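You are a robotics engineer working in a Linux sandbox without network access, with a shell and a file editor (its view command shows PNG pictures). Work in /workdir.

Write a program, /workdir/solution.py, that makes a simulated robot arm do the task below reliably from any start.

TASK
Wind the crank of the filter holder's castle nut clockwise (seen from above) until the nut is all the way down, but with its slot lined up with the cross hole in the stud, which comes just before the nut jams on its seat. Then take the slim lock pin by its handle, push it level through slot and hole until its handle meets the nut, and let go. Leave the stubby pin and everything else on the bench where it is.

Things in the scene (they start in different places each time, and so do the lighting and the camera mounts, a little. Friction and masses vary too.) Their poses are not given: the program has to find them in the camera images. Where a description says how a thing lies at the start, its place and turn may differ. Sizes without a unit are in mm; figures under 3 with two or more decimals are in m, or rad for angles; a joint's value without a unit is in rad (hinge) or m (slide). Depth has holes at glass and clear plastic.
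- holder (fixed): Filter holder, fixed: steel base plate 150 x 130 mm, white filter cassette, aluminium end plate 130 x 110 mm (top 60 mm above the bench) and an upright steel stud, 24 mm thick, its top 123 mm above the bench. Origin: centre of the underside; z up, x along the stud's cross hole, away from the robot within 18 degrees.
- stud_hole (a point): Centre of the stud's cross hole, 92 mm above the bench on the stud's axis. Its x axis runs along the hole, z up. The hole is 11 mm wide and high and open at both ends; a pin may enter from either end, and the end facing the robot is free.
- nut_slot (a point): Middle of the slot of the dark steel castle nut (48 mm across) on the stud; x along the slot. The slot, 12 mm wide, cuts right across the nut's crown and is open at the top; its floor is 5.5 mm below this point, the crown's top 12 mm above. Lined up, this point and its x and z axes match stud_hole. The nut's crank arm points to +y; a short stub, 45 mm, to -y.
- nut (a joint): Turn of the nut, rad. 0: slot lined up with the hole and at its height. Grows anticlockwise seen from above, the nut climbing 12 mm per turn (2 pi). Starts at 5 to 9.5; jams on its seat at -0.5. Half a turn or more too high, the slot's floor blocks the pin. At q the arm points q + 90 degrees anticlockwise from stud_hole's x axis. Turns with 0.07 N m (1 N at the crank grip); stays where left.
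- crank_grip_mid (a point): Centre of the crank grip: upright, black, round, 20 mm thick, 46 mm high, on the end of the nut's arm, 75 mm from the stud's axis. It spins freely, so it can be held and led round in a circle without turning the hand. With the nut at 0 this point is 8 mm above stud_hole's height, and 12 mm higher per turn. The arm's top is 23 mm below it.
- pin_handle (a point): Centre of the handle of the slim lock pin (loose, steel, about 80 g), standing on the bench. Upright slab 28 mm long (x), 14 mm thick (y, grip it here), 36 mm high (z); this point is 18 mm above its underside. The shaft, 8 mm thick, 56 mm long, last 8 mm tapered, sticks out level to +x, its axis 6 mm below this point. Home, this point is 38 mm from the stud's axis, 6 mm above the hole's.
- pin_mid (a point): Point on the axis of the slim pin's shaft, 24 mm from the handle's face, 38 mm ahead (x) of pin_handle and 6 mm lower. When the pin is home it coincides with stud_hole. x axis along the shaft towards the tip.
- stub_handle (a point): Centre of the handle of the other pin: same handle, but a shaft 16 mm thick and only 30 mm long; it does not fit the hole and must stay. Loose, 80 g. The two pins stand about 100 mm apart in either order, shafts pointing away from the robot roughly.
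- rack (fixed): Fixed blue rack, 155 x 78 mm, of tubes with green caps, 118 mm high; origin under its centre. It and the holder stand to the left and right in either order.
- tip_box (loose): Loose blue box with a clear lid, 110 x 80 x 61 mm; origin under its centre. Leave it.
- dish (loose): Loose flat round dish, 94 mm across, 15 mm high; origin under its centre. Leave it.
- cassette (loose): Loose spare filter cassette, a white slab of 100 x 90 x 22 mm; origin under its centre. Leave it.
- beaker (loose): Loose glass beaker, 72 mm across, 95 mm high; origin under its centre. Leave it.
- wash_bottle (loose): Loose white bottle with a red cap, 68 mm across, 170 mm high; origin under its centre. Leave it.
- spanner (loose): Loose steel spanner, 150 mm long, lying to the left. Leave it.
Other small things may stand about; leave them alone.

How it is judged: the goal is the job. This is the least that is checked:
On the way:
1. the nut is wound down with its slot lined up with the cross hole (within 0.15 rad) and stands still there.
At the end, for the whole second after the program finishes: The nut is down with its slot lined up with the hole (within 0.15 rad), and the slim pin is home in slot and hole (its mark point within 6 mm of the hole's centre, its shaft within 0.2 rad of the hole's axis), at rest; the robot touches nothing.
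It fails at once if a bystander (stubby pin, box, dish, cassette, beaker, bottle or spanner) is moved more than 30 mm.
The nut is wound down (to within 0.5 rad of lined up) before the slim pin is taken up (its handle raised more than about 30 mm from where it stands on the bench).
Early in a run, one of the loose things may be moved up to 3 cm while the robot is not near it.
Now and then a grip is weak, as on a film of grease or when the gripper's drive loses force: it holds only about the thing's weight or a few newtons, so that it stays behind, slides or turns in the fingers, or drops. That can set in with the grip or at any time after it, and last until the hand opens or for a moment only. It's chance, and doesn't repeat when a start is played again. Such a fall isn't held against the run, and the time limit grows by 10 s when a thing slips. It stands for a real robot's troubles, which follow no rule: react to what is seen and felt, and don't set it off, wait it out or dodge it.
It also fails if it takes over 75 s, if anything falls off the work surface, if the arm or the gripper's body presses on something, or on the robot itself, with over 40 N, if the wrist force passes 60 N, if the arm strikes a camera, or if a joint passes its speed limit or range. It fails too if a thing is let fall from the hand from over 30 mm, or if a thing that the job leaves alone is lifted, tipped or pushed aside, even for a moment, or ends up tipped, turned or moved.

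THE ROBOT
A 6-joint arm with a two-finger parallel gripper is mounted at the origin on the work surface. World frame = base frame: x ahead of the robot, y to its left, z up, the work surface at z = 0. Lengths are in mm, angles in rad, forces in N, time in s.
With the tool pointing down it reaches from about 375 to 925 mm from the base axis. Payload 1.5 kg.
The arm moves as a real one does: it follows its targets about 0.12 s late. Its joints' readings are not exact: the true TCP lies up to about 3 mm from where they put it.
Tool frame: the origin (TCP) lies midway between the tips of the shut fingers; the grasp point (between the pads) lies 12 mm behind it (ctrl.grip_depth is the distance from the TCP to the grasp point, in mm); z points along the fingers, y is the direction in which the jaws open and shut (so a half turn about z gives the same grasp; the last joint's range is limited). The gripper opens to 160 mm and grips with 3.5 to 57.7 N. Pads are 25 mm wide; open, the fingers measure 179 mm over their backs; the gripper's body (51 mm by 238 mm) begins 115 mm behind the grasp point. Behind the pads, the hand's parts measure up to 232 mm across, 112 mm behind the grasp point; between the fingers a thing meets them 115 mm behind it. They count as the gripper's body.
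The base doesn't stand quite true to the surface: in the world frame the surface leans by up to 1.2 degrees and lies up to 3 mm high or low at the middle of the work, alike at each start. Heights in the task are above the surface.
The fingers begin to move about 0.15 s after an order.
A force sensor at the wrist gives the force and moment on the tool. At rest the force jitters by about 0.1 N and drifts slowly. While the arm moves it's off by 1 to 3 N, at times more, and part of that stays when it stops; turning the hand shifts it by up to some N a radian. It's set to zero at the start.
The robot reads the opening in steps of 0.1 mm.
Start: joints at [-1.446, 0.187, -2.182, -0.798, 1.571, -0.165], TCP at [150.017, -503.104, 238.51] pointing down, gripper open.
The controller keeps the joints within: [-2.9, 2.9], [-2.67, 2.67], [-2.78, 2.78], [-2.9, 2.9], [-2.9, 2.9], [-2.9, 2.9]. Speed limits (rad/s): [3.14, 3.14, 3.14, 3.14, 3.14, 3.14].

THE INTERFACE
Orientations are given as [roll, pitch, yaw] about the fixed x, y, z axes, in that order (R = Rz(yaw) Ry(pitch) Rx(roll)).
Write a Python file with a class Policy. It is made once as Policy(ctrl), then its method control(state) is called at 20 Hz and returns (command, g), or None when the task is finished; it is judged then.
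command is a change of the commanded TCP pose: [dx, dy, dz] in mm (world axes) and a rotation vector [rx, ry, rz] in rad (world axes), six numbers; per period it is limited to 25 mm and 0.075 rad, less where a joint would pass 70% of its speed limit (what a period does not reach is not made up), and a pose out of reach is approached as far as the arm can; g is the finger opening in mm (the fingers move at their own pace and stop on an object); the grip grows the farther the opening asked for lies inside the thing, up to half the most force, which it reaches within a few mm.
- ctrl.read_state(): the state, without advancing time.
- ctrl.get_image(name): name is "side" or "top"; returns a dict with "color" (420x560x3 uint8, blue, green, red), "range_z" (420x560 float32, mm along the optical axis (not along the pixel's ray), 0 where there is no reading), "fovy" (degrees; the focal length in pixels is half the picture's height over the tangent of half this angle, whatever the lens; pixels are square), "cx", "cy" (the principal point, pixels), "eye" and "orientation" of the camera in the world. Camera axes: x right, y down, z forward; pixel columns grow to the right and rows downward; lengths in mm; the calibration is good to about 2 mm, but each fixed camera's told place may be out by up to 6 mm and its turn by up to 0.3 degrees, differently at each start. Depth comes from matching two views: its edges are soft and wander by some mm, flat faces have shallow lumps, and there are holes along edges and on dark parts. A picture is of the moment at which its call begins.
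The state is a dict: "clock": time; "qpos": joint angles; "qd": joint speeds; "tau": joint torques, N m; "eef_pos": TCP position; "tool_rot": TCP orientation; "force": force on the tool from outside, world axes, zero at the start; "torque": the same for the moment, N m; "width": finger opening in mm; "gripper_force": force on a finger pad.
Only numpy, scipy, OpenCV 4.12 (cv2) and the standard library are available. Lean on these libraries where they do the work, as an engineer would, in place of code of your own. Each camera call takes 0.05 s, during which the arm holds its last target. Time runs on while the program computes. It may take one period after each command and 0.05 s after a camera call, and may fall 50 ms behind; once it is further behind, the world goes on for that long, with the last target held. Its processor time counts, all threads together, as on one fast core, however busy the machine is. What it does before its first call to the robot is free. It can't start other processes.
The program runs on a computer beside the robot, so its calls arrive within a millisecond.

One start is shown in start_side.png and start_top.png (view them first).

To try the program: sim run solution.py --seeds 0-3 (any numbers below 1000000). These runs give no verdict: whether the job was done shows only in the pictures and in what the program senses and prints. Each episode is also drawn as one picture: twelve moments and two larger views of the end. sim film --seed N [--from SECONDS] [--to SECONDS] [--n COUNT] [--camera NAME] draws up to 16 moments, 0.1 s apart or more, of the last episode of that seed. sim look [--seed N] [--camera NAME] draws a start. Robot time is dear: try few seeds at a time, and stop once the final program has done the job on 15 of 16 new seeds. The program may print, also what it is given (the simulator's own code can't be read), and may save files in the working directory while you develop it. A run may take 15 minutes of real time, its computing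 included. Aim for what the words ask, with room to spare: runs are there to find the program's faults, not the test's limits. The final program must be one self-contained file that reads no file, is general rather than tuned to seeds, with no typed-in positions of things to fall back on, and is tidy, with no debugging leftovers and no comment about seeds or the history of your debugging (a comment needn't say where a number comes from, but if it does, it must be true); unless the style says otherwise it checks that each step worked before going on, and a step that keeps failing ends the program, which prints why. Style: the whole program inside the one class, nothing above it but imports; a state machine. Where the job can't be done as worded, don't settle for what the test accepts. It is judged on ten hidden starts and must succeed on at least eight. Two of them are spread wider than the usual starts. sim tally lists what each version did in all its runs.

View /workdir/start_side.png

View /workdir/start_top.png

```bash
cd /workdir; ls -la; sim --help; sim run --help; sim film --help; sim look --help; nproc; python3 -c "import matplotlib; print(1)"
```

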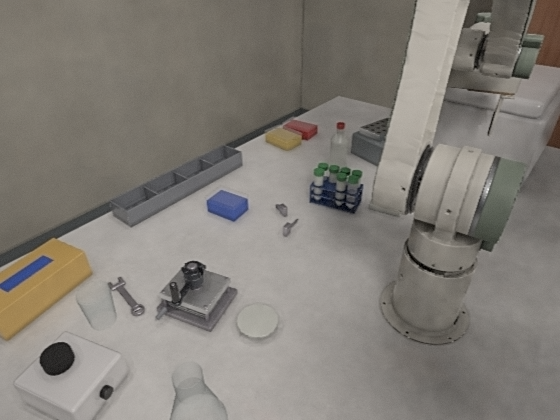

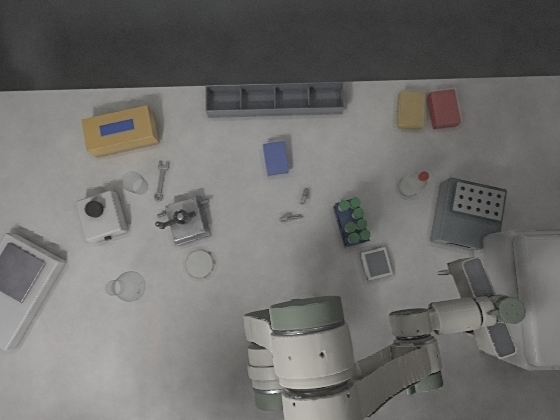

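```text
total 580
drwxr-xr-x  3 agent agent   4096 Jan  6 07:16 .
drwxr-xr-x 23 root  root    4096 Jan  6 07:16 ..
drwxr-xr-x  2 agent agent   4096 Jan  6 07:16 pics
-rw-r--r--  1 agent agent 299755 Jan  1  1970 start_side.png
-rw-r--r--  1 agent agent 276871 Jan  1  1970 start_top.png
usage: sim [-h] {run,look,film,tally} ...

positional arguments:
  {run,look,film,tally}

options:
  -h, --help            show this help message and exit
usage: sim run [-h] [--seeds SEEDS] [--film] program

positional arguments:
  program

options:
  -h, --help     show this help message and exit
  --seeds SEEDS
  --film
usage: sim film [-h] [--seed SEED] [--from START] [--to STOP] [--n N]
                [--camera CAMERA]

options:
  -h, --help       show this help message and exit
  --seed SEED
  --from START
  --to STOP
  --n N
  --camera CAMERA
usage: sim look [-h] [--seed SEED] [--camera CAMERA]

options:
  -h, --help       show this help message and exit
  --seed SEED
  --camera CAMERA
4
Traceback (most recent call last):
  File "<string>", line 1, in <module>
    import matplotlib; print(1)
    ^^^^^^^^^^^^^^^^^
ModuleNotFoundError: No module named 'matplotlib'
```

```bash
cd /workdir; mkdir -p data; cat > grab.py <<'E'
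import numpy as np, pickle, os, glob
class Policy:
    def __init__(s, ctrl): s.c=ctrl
    def control(s, st):
        d={'state':st}
        for n in ('top','side'):
            d[n]=[s.c.get_image(n) for _ in range(6)]
        k=len(glob.glob('data/g*.pkl'))
        pickle.dump(d,open('data/g%d.pkl'%k,'wb'))
        print(k,st,[ {a:b for a,b in d[n][0].items() if a not in('color','range_z')} for n in('top','side')], s.c.grip_depth, [a for a in dir(s.c) if a[0]!='_'])
        return None
E
sim run grab.py --seeds 0-3; ls data pics; sim look --seed 1
```

```text
seed 0: ran (1.9 s)
  peaks (forces smoothed over 0.04 s; joint_speed as a share of its limit): {'wrist_N': 0.03, 'joint_speed': 0.0}
  printed:
    0 {'clock': 0.0, 'qpos': array([-1.44625651,  0.18701617, -2.18157861, -0.79190328,  1.57082695,
           -0.16520435]), 'qd': array([ 0.00053773, -0.00032838, -0.00052836, -0.00076671, -0.00073862,
           -0.00011821]), 'tau': array([ 1.77361433e-01, -3.46305472e+01,  2.15390680e+01, -4.99281026e+00,
           -1.78986857e-03,  1.54051238e-03]), 'eef_pos': array([ 149.79192539, -501.48357644,  237.274936  ]), 'tool_rot': array([-3.14059296,  0.00580987, -1.28104934]), 'force': array([0., 0., 0.]), 'torque': array([-7.85358480e-05, -1.10502447e-03,  6.68440795e-04]), 'gripper_force': 0.0, 'width': 160.00799999999998} [{'fovy': 54.69171932873537, 'cx': 275.7855824998837, 'cy': 212.47306481916968, 'eye': array([ 219.94520809,    2.18100802, 1422.18293175]), 'orientation': array([-2.9682752 , -0.00945449, -1.57809513])}, {'fovy': 55.73182429895219, 'cx': 273.08965858357845, 'cy': 207.44493227053607, 'eye': array([-147.50490141,  726.795027  ,  721.41826807]), 'orientation': array([-2.16404519, -0.02046391, -2.44309759])}] 11.5 ['MotionError', 'get_image', 'grip_depth', 'read_state']
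seed 1: ran (1.9 s)
  peaks (forces smoothed over 0.04 s; joint_speed as a share of its limit): {'wrist_N': 0.03, 'joint_speed': 0.0}
  printed:
    1 {'clock': 0.0, 'qpos': array([-1.44625419,  0.18701829, -2.18158184, -0.79190559,  1.5708276 ,
           -0.16519822]), 'qd': array([-0.00014037,  0.00014963, -0.00038373, -0.00039941,  0.00114833,
            0.0007374 ]), 'tau': array([ 1.78194863e-01, -3.46355869e+01,  2.15409702e+01, -4.99223950e+00,
            2.45710538e-03,  3.58218802e-03]), 'eef_pos': array([ 149.79311215, -501.48197033,  237.27289556]), 'tool_rot': array([-3.14059185,  0.00581277, -1.28105315]), 'force': array([0., 0., 0.]), 'torque': array([0.01280786, 0.00853808, 0.00482614]), 'gripper_force': 0.0, 'width': 160.00799999999998} [{'fovy': 54.69171932873537, 'cx': 275.7855824998837, 'cy': 212.47306481916968, 'eye': array([ 202.45787028,   12.92826328, 1443.1692933 ]), 'orientation': array([-2.96125334, -0.00322908, -1.59066467])}, {'fovy': 55.73182429895219, 'cx': 273.08965858357845, 'cy': 207.44493227053607, 'eye': array([-147.9254431 ,  741.24325994,  735.71742078]), 'orientation': array([-2.17240009,  0.01245303, -2.46952125])}] 11.5 ['MotionError', 'get_image', 'grip_depth', 'read_state']
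seed 2: ran (1.9 s)
  peaks (forces smoothed over 0.04 s; joint_speed as a share of its limit): {'wrist_N': 0.03, 'joint_speed': 0.0}
  printed:
    2 {'clock': 0.0, 'qpos': array([-1.44625107,  0.18701837, -2.18158035, -0.7919035 ,  1.57082508,
           -0.16519636]), 'qd': array([-2.62651781e-04, -4.62599534e-04,  1.07720198e-03, -4.79874756e-06,
            6.73186259e-04, -8.39243944e-04]), 'tau': array([ 1.77375240e-01, -3.46389747e+01,  2.15389178e+01, -4.99288688e+00,
           -1.44113504e-03, -2.76525169e-03]), 'eef_pos': array([ 149.79401106, -501.48177005,  237.2730793 ]), 'tool_rot': array([-3.14059423,  0.00581386, -1.28105189]), 'force': array([0., 0., 0.]), 'torque': array([-0.00019662,  0.0018607 ,  0.00140314]), 'gripper_force': 0.0, 'width': 160.00799999999998} [{'fovy': 54.69171932873537, 'cx': 275.7855824998837, 'cy': 212.47306481916968, 'eye': array([ 213.89191707,   29.92706461, 1448.32744949]), 'orientation': array([-2.9649487 , -0.0318793 , -1.55635455])}, {'fovy': 55.73182429895219, 'cx': 273.08965858357845, 'cy': 207.44493227053607, 'eye': array([-151.63267611,  745.35518423,  757.44395147]), 'orientation': array([-2.17286038, -0.00867629, -2.45034739])}] 11.5 ['MotionError', 'get_image', 'grip_depth', 'read_state']
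seed 3: ran (1.9 s)
  peaks (forces smoothed over 0.04 s; joint_speed as a share of its limit): {'wrist_N': 0.03, 'joint_speed': 0.0}
  printed:
    3 {'clock': 0.0, 'qpos': array([-1.44625332,  0.18701796, -2.18158267, -0.79190376,  1.57083072,
           -0.16519944]), 'qd': array([-0.00042414,  0.00046671,  0.00056094,  0.0001904 , -0.0001147 ,
           -0.00060897]), 'tau': array([ 1.74158539e-01, -3.46446665e+01,  2.15380520e+01, -4.98857509e+00,
            3.72469484e-04, -5.47952924e-04]), 'eef_pos': array([ 149.79429022, -501.48084425,  237.27233431]), 'tool_rot': array([-3.14058838,  0.00581454, -1.28105106]), 'force': array([0., 0., 0.]), 'torque': array([-0.01008292,  0.00157926,  0.00768646]), 'gripper_force': 0.0, 'width': 160.00799999999998} [{'fovy': 54.69171932873537, 'cx': 275.7855824998837, 'cy': 212.47306481916968, 'eye': array([ 226.92250165,   13.13690926, 1449.36576822]), 'orientation': array([-2.99072766, -0.00370159, -1.54762553])}, {'fovy': 55.73182429895219, 'cx': 273.08965858357845, 'cy': 207.44493227053607, 'eye': array([-167.95792634,  750.65440604,  721.9337403 ]), 'orientation': array([-2.13599092, -0.01659474, -2.45994788])}] 11.5 ['MotionError', 'get_image', 'grip_depth', 'read_state']
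4 run
data:
g0.pkl
g1.pkl
g2.pkl
g3.pkl

pics:
picture: /workdir/pics/look_1.png
```

```bash
cd /workdir; cat > util.py <<'E'
import numpy as np, pickle, cv2
from scipy.spatial.transform import Rotation as Ro
def cloud(im,z=None):
    z=im['range_z'] if z is None else z
    f=210/np.tan(np.radians(im['fovy'])/2)
    v,u=np.mgrid[:420,:560]
    P=np.stack([(u-im['cx'])/f*z,(v-im['cy'])/f*z,z],-1)
    return P@Ro.from_euler('xyz',im['orientation']).as_matrix().T+im['eye']
def proj(im,P):
    f=210/np.tan(np.radians(im['fovy'])/2)
    c=(np.asarray(P)-im['eye'])@Ro.from_euler('xyz',im['orientation']).as_matrix()
    return c[...,:2]/c[...,2:]*f+[im['cx'],im['cy']]
def avg(L):
    im=dict(L[0]); im['color']=np.mean([i['color'] for i in L],0)
    Z=np.array([i['range_z'] for i in L]); n=(Z>0).sum(0)
    im['range_z']=Z.sum(0)/np.maximum(n,1); return im
E
cat > v1.py <<'E'
from util import *
rows=[]
for k in range(4):
    d=pickle.load(open(f'data/g{k}.pkl','rb'))
    rows.append(np.hstack([d['top'][0]['color'],d['side'][0]['color']]))
    for n in('top','side'):
        Z=np.array([i['range_z'] for i in d[n]]);ok=(Z>0).all(0)
        print(np.median(Z.std(0)[ok]), np.median(np.array([i['color'] for i in d[n]]).std(0)))
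cv2.imwrite('pics/a.png',np.vstack(rows))
d=pickle.load(open(f'data/g0.pkl','rb'))
out=[]
for n in('top','side'):
    im=avg(d[n]);P=cloud(im)
    c=proj(im,[550,130,30]).astype(int);sl=np.s_[c[1]-65:c[1]+65,c[0]-100:c[0]+100]
    h=cv2.applyColorMap(np.clip((P[...,2]+15)*1.7,0,255).astype('u1'),cv2.COLORMAP_TURBO);h[im['range_z']==0]=0
    out.append(np.hstack([cv2.resize(x[sl],None,fx=5,fy=5,interpolation=cv2.INTER_NEAREST) for x in(im['color'].astype('u1'),h)]))
cv2.imwrite('pics/b.png',np.vstack(out))
E
python3 v1.py
```

View /workdir/pics/a.png

View /workdir/pics/b.png

View /workdir/pics/look_1.png

```text
2.8706365 1.1055415967851334
2.05105 1.4907119849998596
2.9399786 1.1055415967851334
2.0555654 1.5
2.9783268 1.2583057392117916
2.207527 1.3743685418725535
2.9451125 1.1547005383792515
2.105962 1.4142135623730951
```

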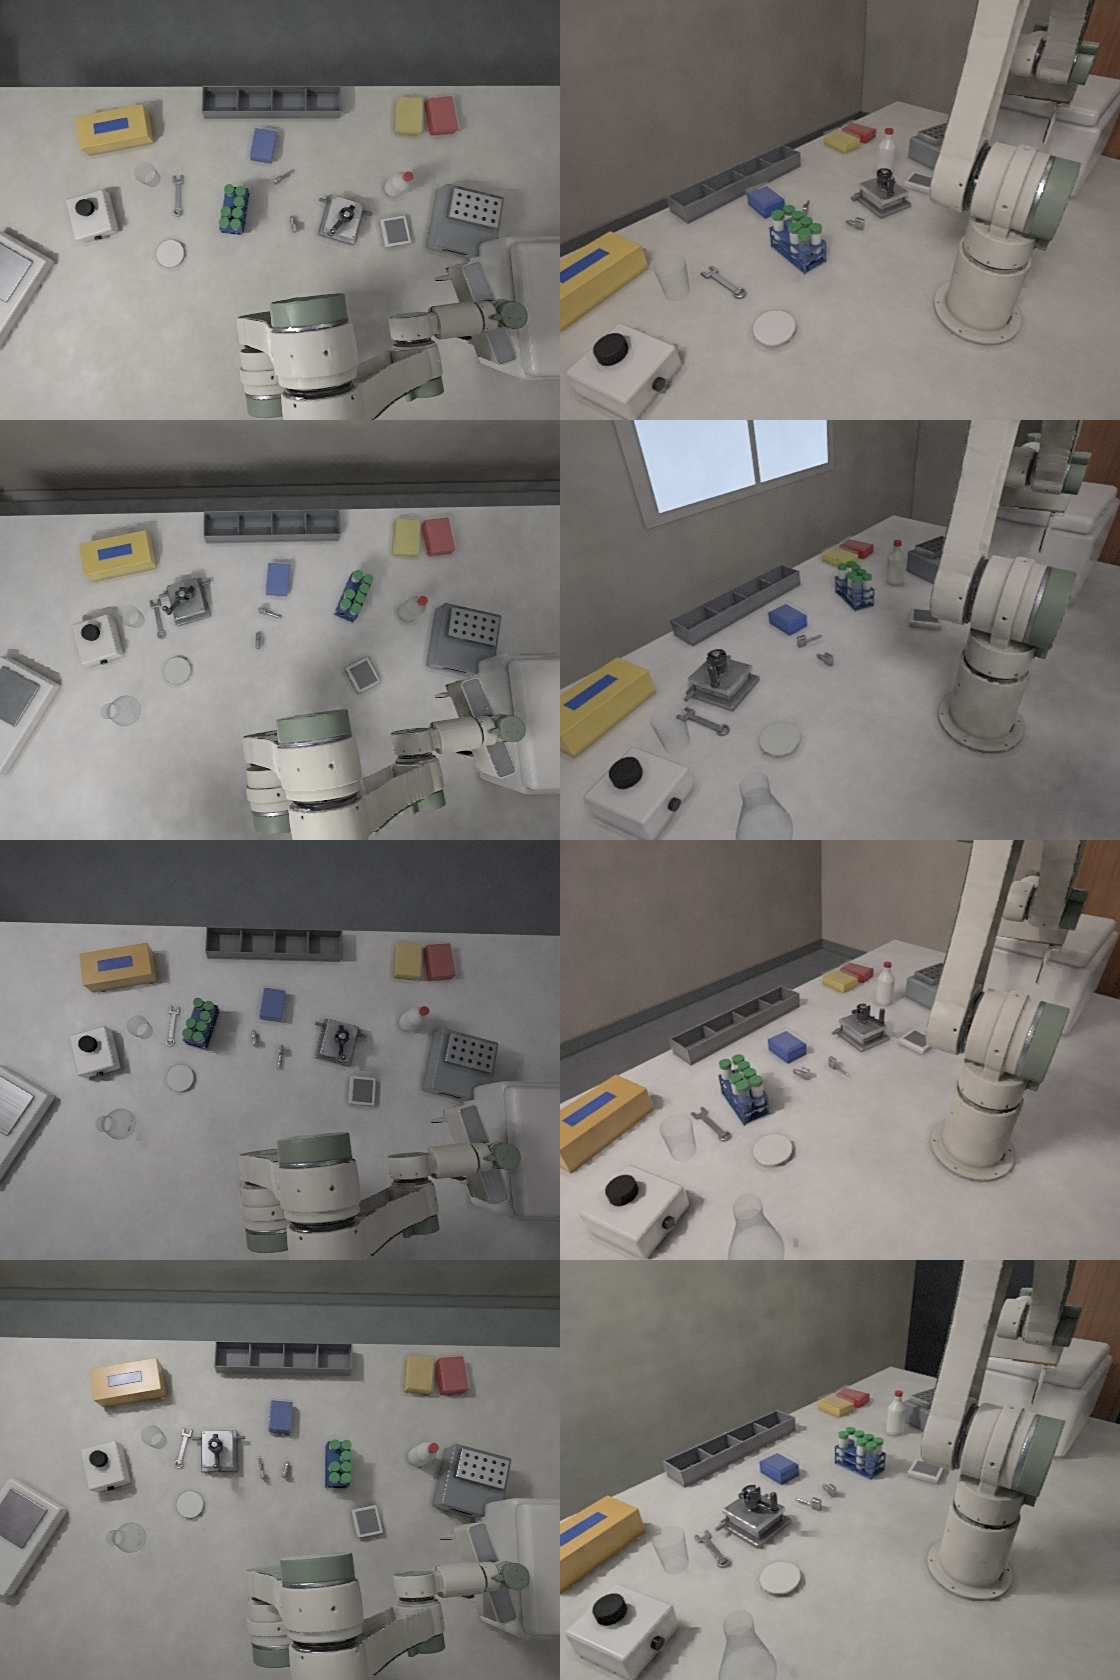

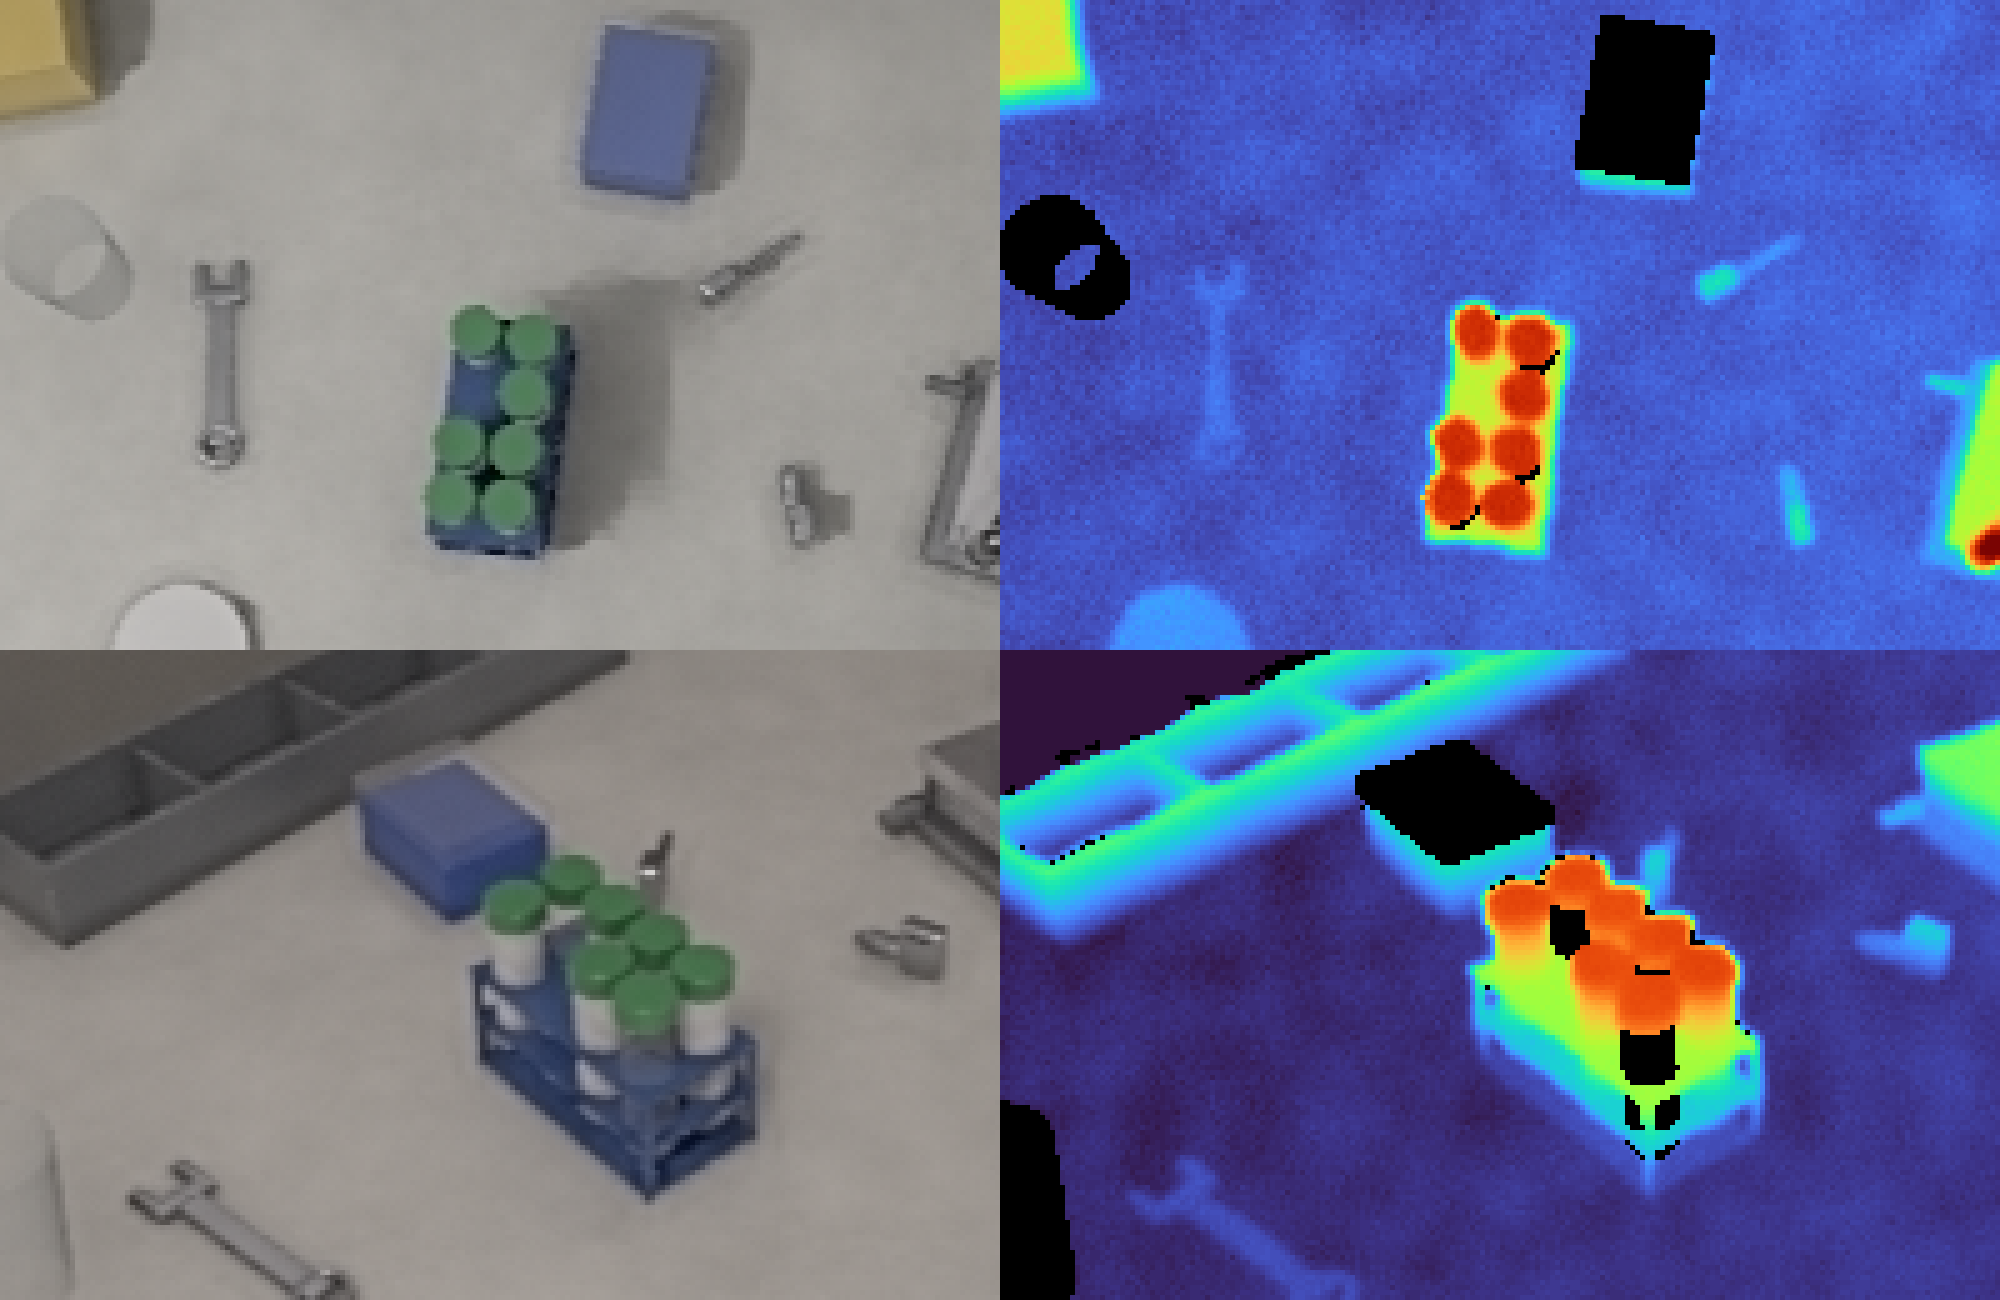

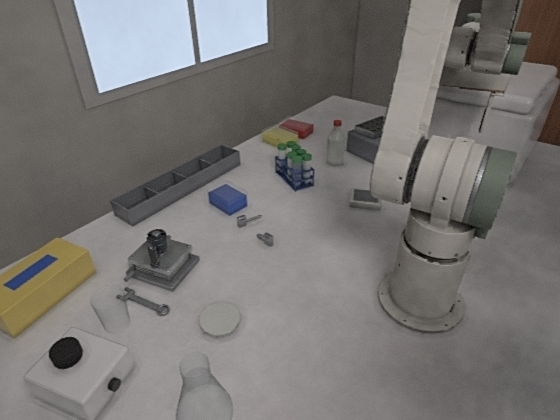

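```bash
cd /workdir; cat > v2.py <<'E'
from util import *
rows=[];res=[]
hp=[(342,218),(187,180),(340,202),(218,190)]
for k in range(4):
    d=pickle.load(open(f'data/g{k}.pkl','rb'))
    im=avg(d['top']);P=cloud(im);c0=P[hp[k][1],hp[k][0]].copy();c0[2]=60
    row=[];rr=[]
    for n in('top','side'):
        im=avg(d[n]);P=cloud(im)
        m=(im['range_z']>0)&(P[...,0]>300)&(P[...,0]<850)&(abs(P[...,1])<450)&(abs(P[...,2])<25)
        Q=P[m];A=np.c_[Q[:,0]-600,Q[:,1],np.ones(len(Q))];w=np.ones(len(Q),bool)
        for t in(15,8,5,4,4):
            p=np.linalg.lstsq(A[w],Q[w,2],rcond=None)[0];w=abs(A@p-Q[:,2])<t
        print(k,n,p.round(4),(A@p-Q[:,2])[w].std(),c0)
        H=P[...,2]-(p[0]*(P[...,0]-600)+p[1]*P[...,1]+p[2])
        rr.append(cv2.applyColorMap(np.clip(H*12+128,0,255).astype('u1'),cv2.COLORMAP_TURBO))
        c=proj(im,c0).astype(int);r=36 if n=='top' else 45;sl=np.s_[c[1]-r:c[1]+r,c[0]-r:c[0]+r]
        h=cv2.applyColorMap(np.clip((H+5)*1.7,0,255).astype('u1'),cv2.COLORMAP_TURBO);h[im['range_z']==0]=0
        row+=[cv2.resize(x[sl],(480,480),interpolation=i) for x,i in((im['color'].astype('u1'),cv2.INTER_CUBIC),(h,cv2.INTER_NEAREST))]
    rows.append(np.hstack(row));res.append(np.hstack(rr))
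cv2.imwrite('pics/b.png',np.vstack(rows));cv2.imwrite('pics/a.png',np.vstack(res[:3]))
E
python3 v2.py
```

View /workdir/pics/b.png

View /workdir/pics/a.png

```text
0 top [-0.0015 -0.0071  0.9449] 1.623215952830412 [ 428.31290671 -227.00453246   60.        ]
0 side [-5.2000e-03 -5.6000e-03 -8.4269e+00] 1.1753483168845766 [ 428.31290671 -227.00453246   60.        ]
1 top [-2.2000e-03 -4.1000e-03 -5.7161e+00] 1.6568498330092132 [570.24750279 307.9067739   60.        ]
1 side [-2.6000e-03 -9.4000e-03 -7.0413e+00] 1.2497561993299289 [570.24750279 307.9067739   60.        ]
2 top [ 2.5000e-03 -7.7000e-03 -2.5514e+00] 1.6530883738936248 [ 492.7798611  -225.06600982   60.        ]
2 side [ 3.4000e-03 -6.1000e-03 -3.8914e+00] 1.2150567552324263 [ 492.7798611  -225.06600982   60.        ]
3 top [-1.7000e-03 -1.1500e-02 -3.3333e+00] 1.6281109504867015 [502.45478297 208.97273917  60.        ]
3 side [-1.0000e-04 -1.3600e-02  1.2737e+00] 1.2851126442626906 [502.45478297 208.97273917  60.        ]
```

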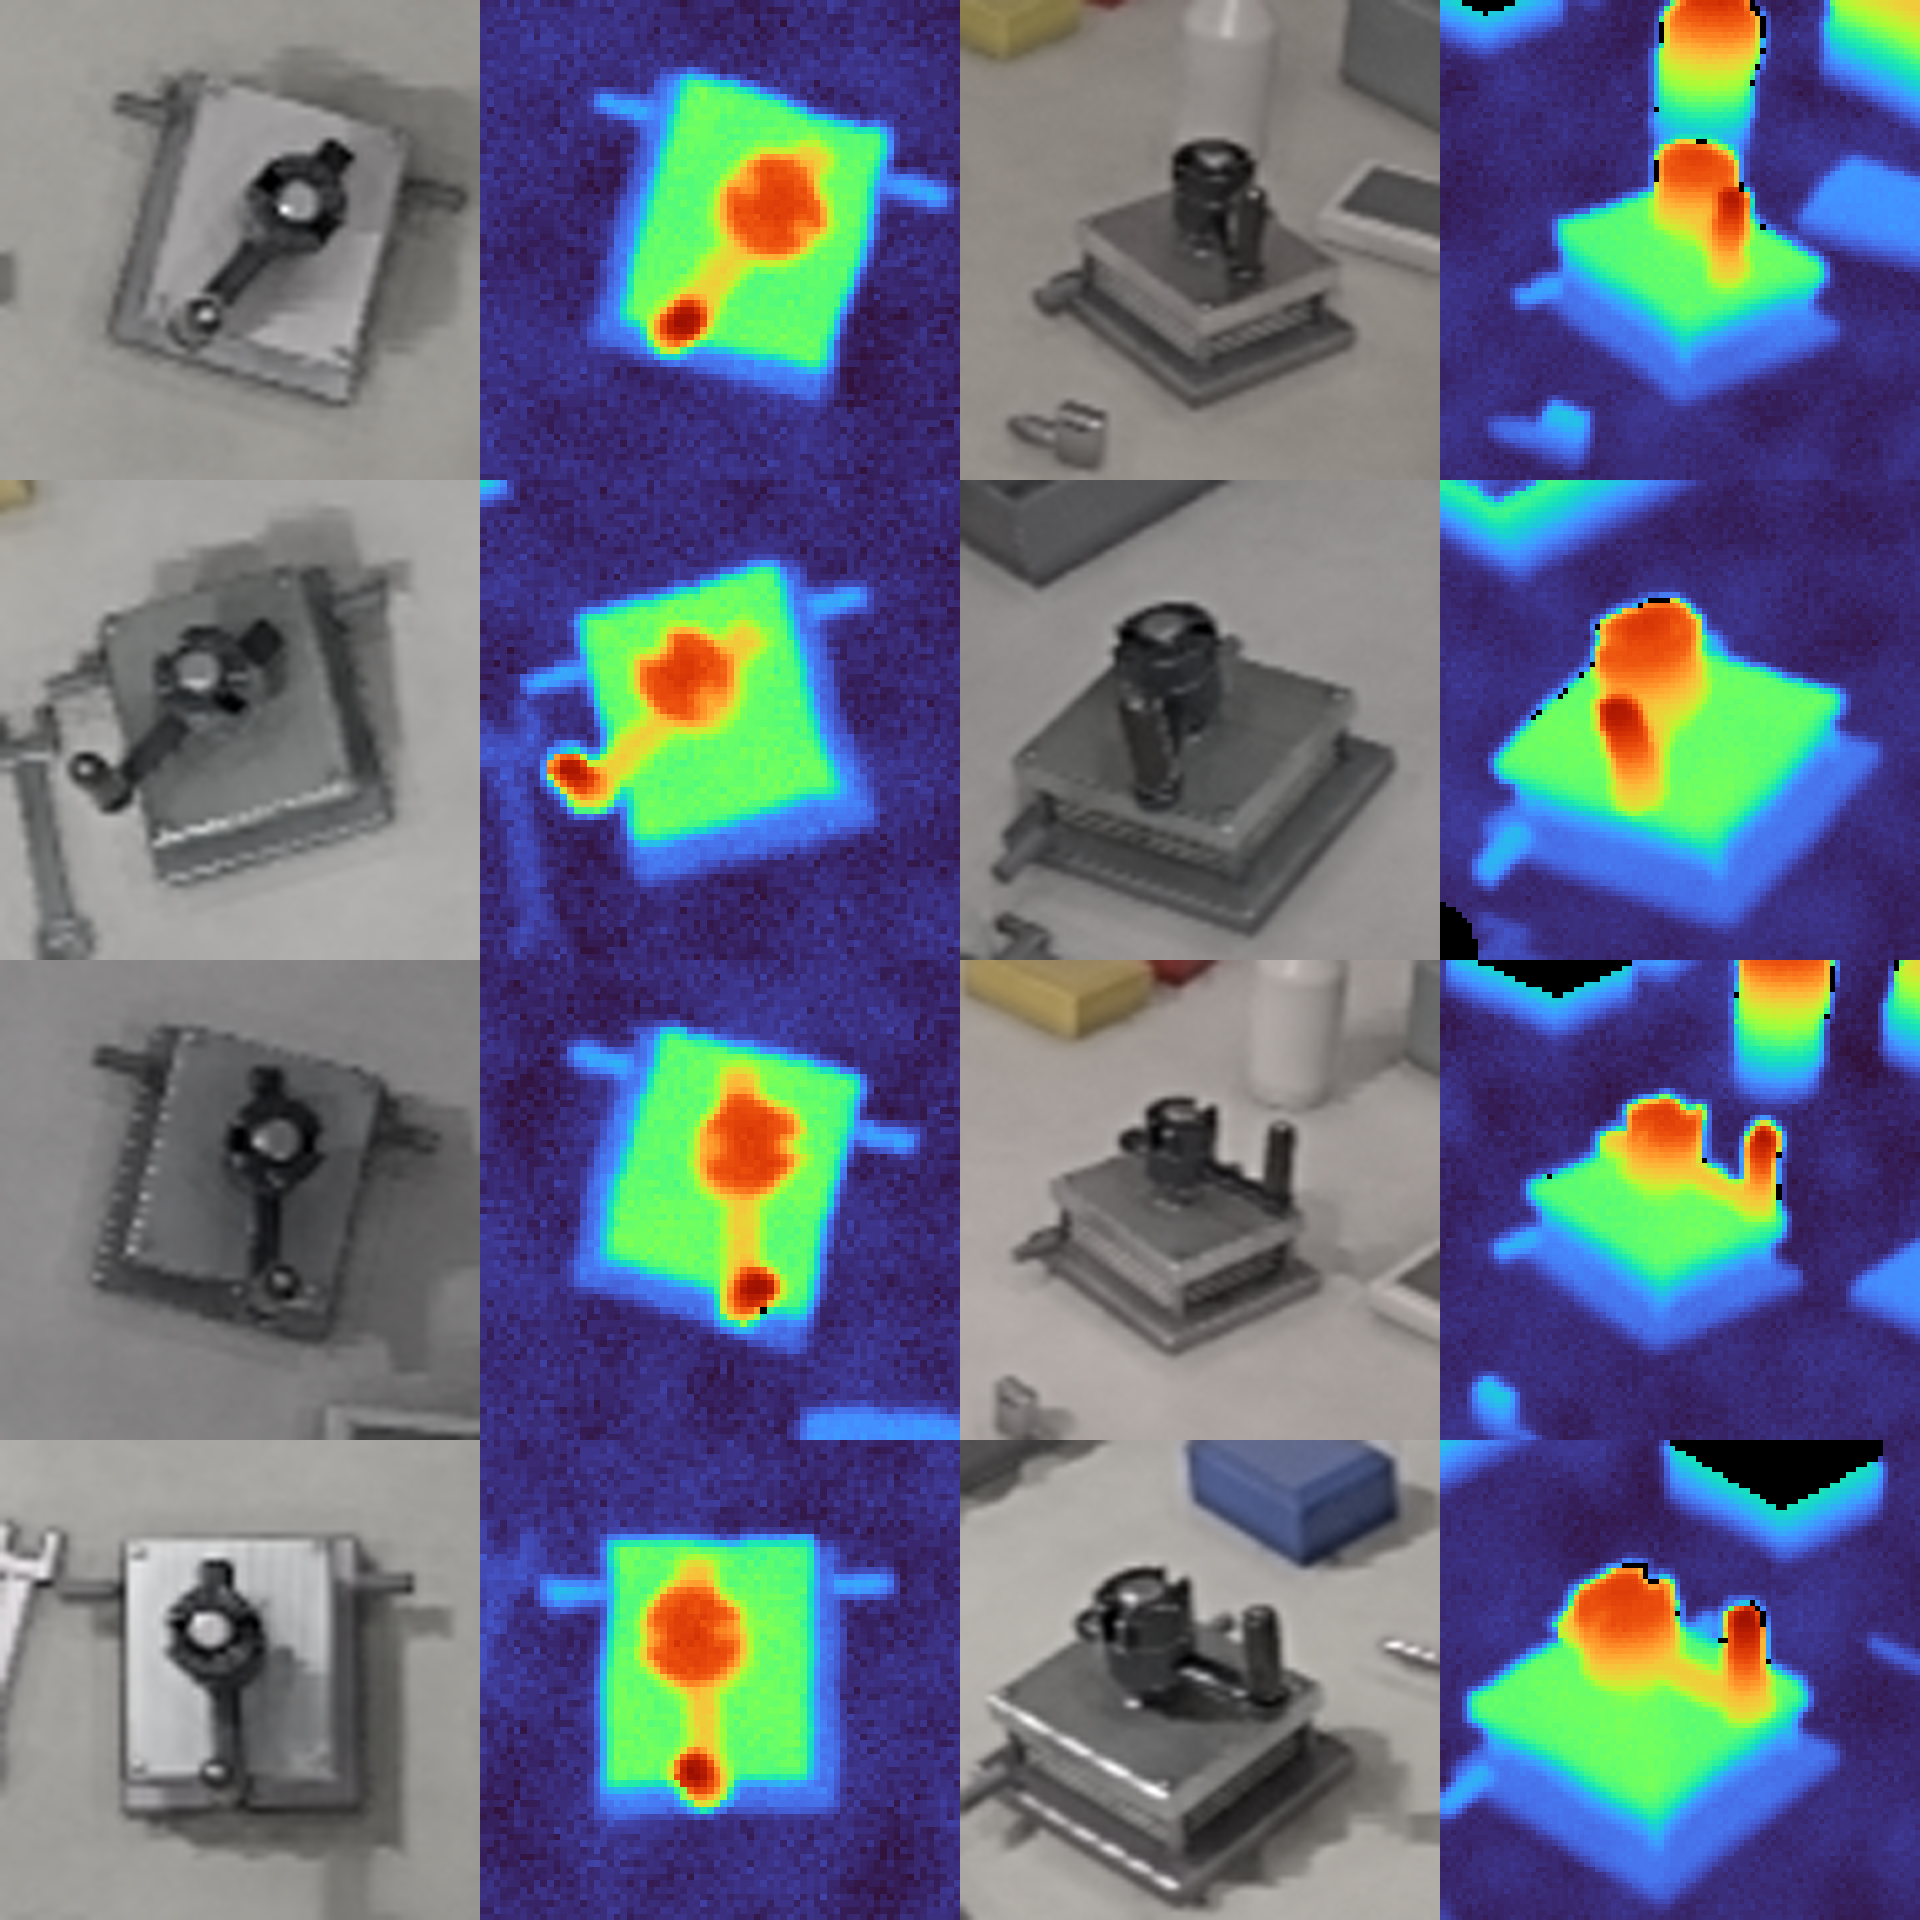

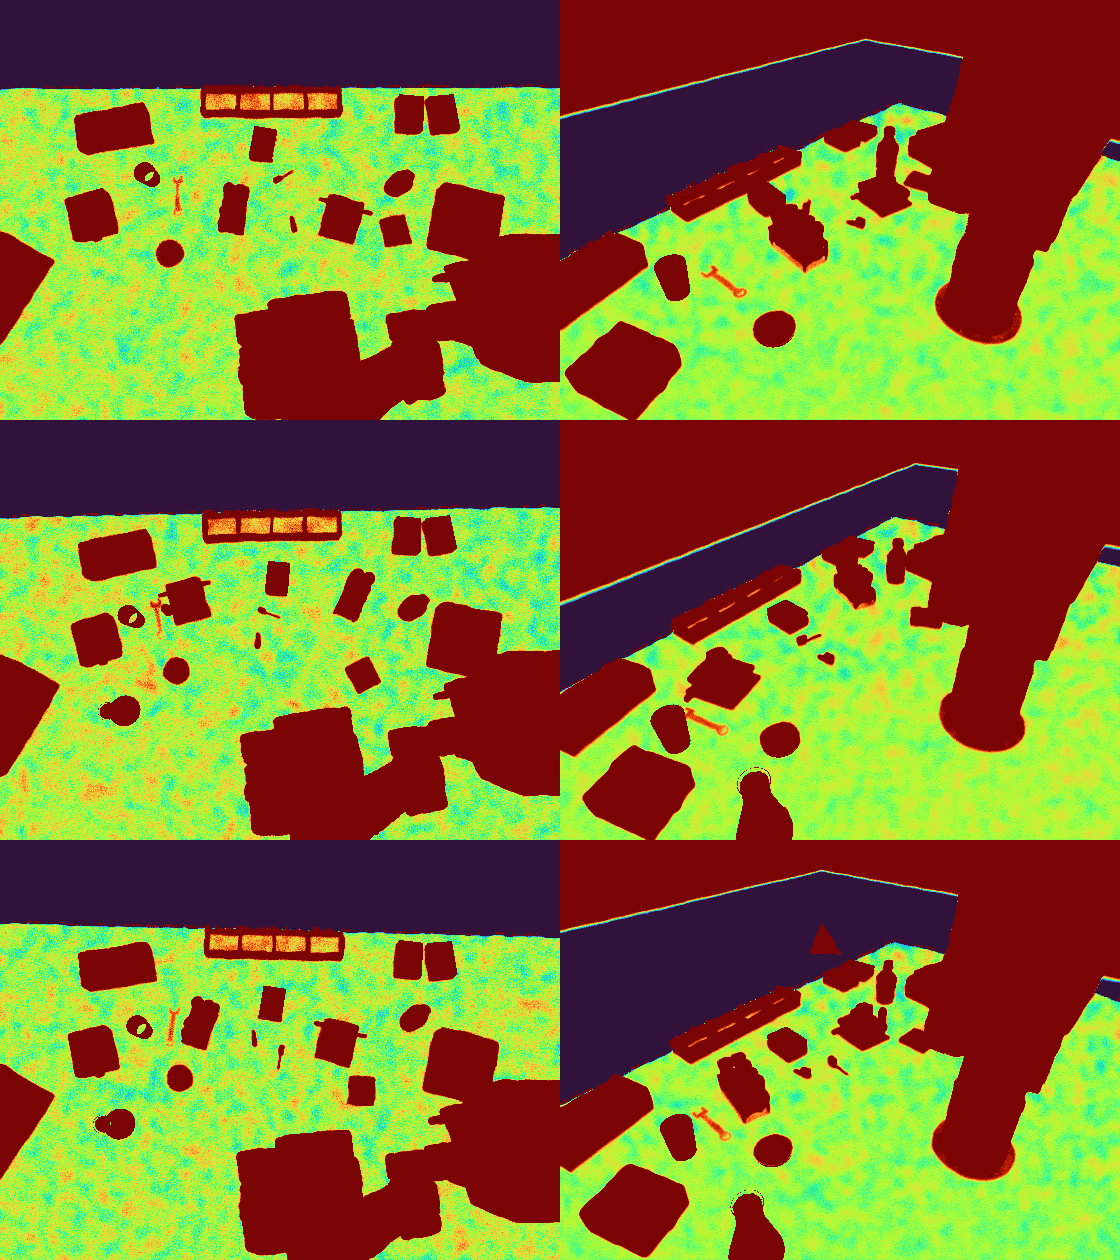

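```bash
cd /workdir; cat > fit1.py <<'E'
from util import *
from scipy.optimize import least_squares
import time
def plane(im):
    P=cloud(im);m=(im['range_z']>0)&(P[...,0]>300)&(P[...,0]<850)&(abs(P[...,1])<450)&(abs(P[...,2])<25)
    Q=P[m];A=np.c_[Q[:,0],Q[:,1],np.ones(len(Q))];w=np.ones(len(Q),bool)
    for t in(15,8,5,4,4):
        p=np.linalg.lstsq(A[w],Q[w,2],rcond=None)[0];w=abs(A@p-Q[:,2])<t
    return p
def cast(o,D,parts):
    t=-o[2]/D[...,2]
    for kind,c,yaw,h in parts:
        R=Ro.from_euler('z',yaw).as_matrix();oo=(o-c)@R;d=D@R
        a=(-np.array(h)-oo)/d;b=(np.array(h)-oo)/d
        lo=np.minimum(a,b);hi=np.maximum(a,b)
        if kind=='box': n=lo.max(-1);f=hi.min(-1)
        else:
            A=d[...,0]**2+d[...,1]**2;B=oo[0]*d[...,0]+oo[1]*d[...,1];C=oo[0]**2+oo[1]**2-h[0]**2
            q=B*B-A*C;s=np.sqrt(np.maximum(q,0))
            n=np.maximum((-B-s)/A,lo[...,2]);f=np.minimum((-B+s)/A,hi[...,2])
        t=np.where(n<f,np.minimum(t,n),t)
    return t
def parts(p):
    x,y,yaw,q,off,bh,nr,cw,sig,dz,gr,pt=p
    e=np.array([np.cos(yaw),np.sin(yaw)]);c=np.array([x,y])-off*e;a=yaw+q+np.pi/2;u=np.array([np.cos(a),np.sin(a)]);s=np.array([x,y]);l=12*q/2/np.pi+dz
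    return [('box',np.r_[c,bh/2],yaw,(75,65,bh/2)),('box',np.r_[c,30],yaw,(65-cw,55-cw,29)),('box',np.r_[c,60-pt/2],yaw,(65,55,pt/2)),
     ('cyl',np.r_[s,90],0,(12,12,33)),('cyl',np.r_[s,84+l],0,(nr,nr,20)),('box',np.r_[s+20*u,72+l],a,(65,8,5)),('cyl',np.r_[s+75*u,100+l],0,(gr,gr,23))]
init=[(450,-232,-.27,7.4),(590,310,.27,6.8),(510,-228,-.23,8.1),(522,208,0,7.9)]
rows=[]
for k in range(4):
    d=pickle.load(open(f'data/g{k}.pkl','rb'));row=[]
    for n in('top','side'):
        im=avg(d[n]);pl=plane(im);nn=np.array([-pl[0],-pl[1],1]);nn/=np.linalg.norm(nn)
        B=Ro.align_vectors([nn],[[0,0,1]])[0].as_matrix()
        R=B.T@Ro.from_euler('xyz',im['orientation']).as_matrix();o=B.T@(im['eye']-[0,0,pl[2]])
        f=210/np.tan(np.radians(im['fovy'])/2)
        c=proj(im,[init[k][0]-20,init[k][1],60]).astype(int);r=36 if n=='top' else 45;S=3
        g=(np.arange(2*r*S)+.5)/S-.5-r
        U,V=np.meshgrid(g+c[0],g+c[1]);D=np.stack([(U-im['cx'])/f,(V-im['cy'])/f,U*0+1],-1)@R.T
        Z=im['range_z'][c[1]-r:c[1]+r,c[0]-r:c[0]+r]
        def res(p):
            t=cast(o,D,parts(p));t=cv2.resize(cv2.GaussianBlur(t,(0,0),abs(p[8])*S),(2*r,2*r),interpolation=cv2.INTER_AREA)
            return np.where(Z>0,t-Z,0).ravel()
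        st=np.array([.6,.6,.01,.01,.6,.5,.6,.6,.05,.5,.5,.5])
        def jac(p): return np.array([(res(p+e)-res(p-e))/2/e.sum() for e in np.diag(st)]).T
        p=np.r_[init[k],20,12,24,5,.8,0,10,14]
        s=least_squares(res,p,jac,loss='soft_l1',f_scale=3,x_scale=st,max_nfev=20)
        print(k,n,s.x.round(3).tolist())
        row.append(cv2.resize(cv2.applyColorMap(np.clip(s.fun.reshape(2*r,2*r)*6+128,0,255).astype('u1'),cv2.COLORMAP_TURBO),(400,400),interpolation=0))
    rows.append(np.vstack(row))
cv2.imwrite('pics/a.png',np.hstack(rows))
E
python3 fit1.py
```

View /workdir/pics/a.png

```text
0 top [440.479, -240.139, -0.297, 7.468, -1.2, 14.137, 24.345, 1.79, 0.953, -1.173, -10.885, 1.865]
0 side [433.483, -241.754, -0.281, 7.423, 0.455, 16.325, 24.251, 9.257, 0.96, 1.374, 8.761, 14.222]
1 top [586.844, 320.25, 0.271, 6.824, 0.619, -4.905, 23.023, 21.87, 1.009, -1.064, 10.414, 15.794]
1 side [590.005, 305.584, 0.248, 6.821, -0.615, 16.868, 24.93, 8.254, 0.864, 0.426, 9.487, 13.724]
2 top [512.441, -230.252, -0.253, 8.088, -1.792, 17.295, 24.018, 9.528, 0.924, -0.644, 10.667, 11.731]
2 side [515.105, -229.597, -0.218, 8.043, -1.88, 17.203, 24.931, 9.635, 0.764, -1.124, 9.891, 14.633]
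3 top [521.145, 221.402, 0.032, 7.92, 1.971, 14.016, 24.675, 7.045, 0.941, -0.543, -10.163, 4.817]
3 side [519.494, 224.203, 0.056, 7.925, 0.168, 15.934, 24.138, 10.566, 0.797, -1.537, 9.358, 14.865]
```

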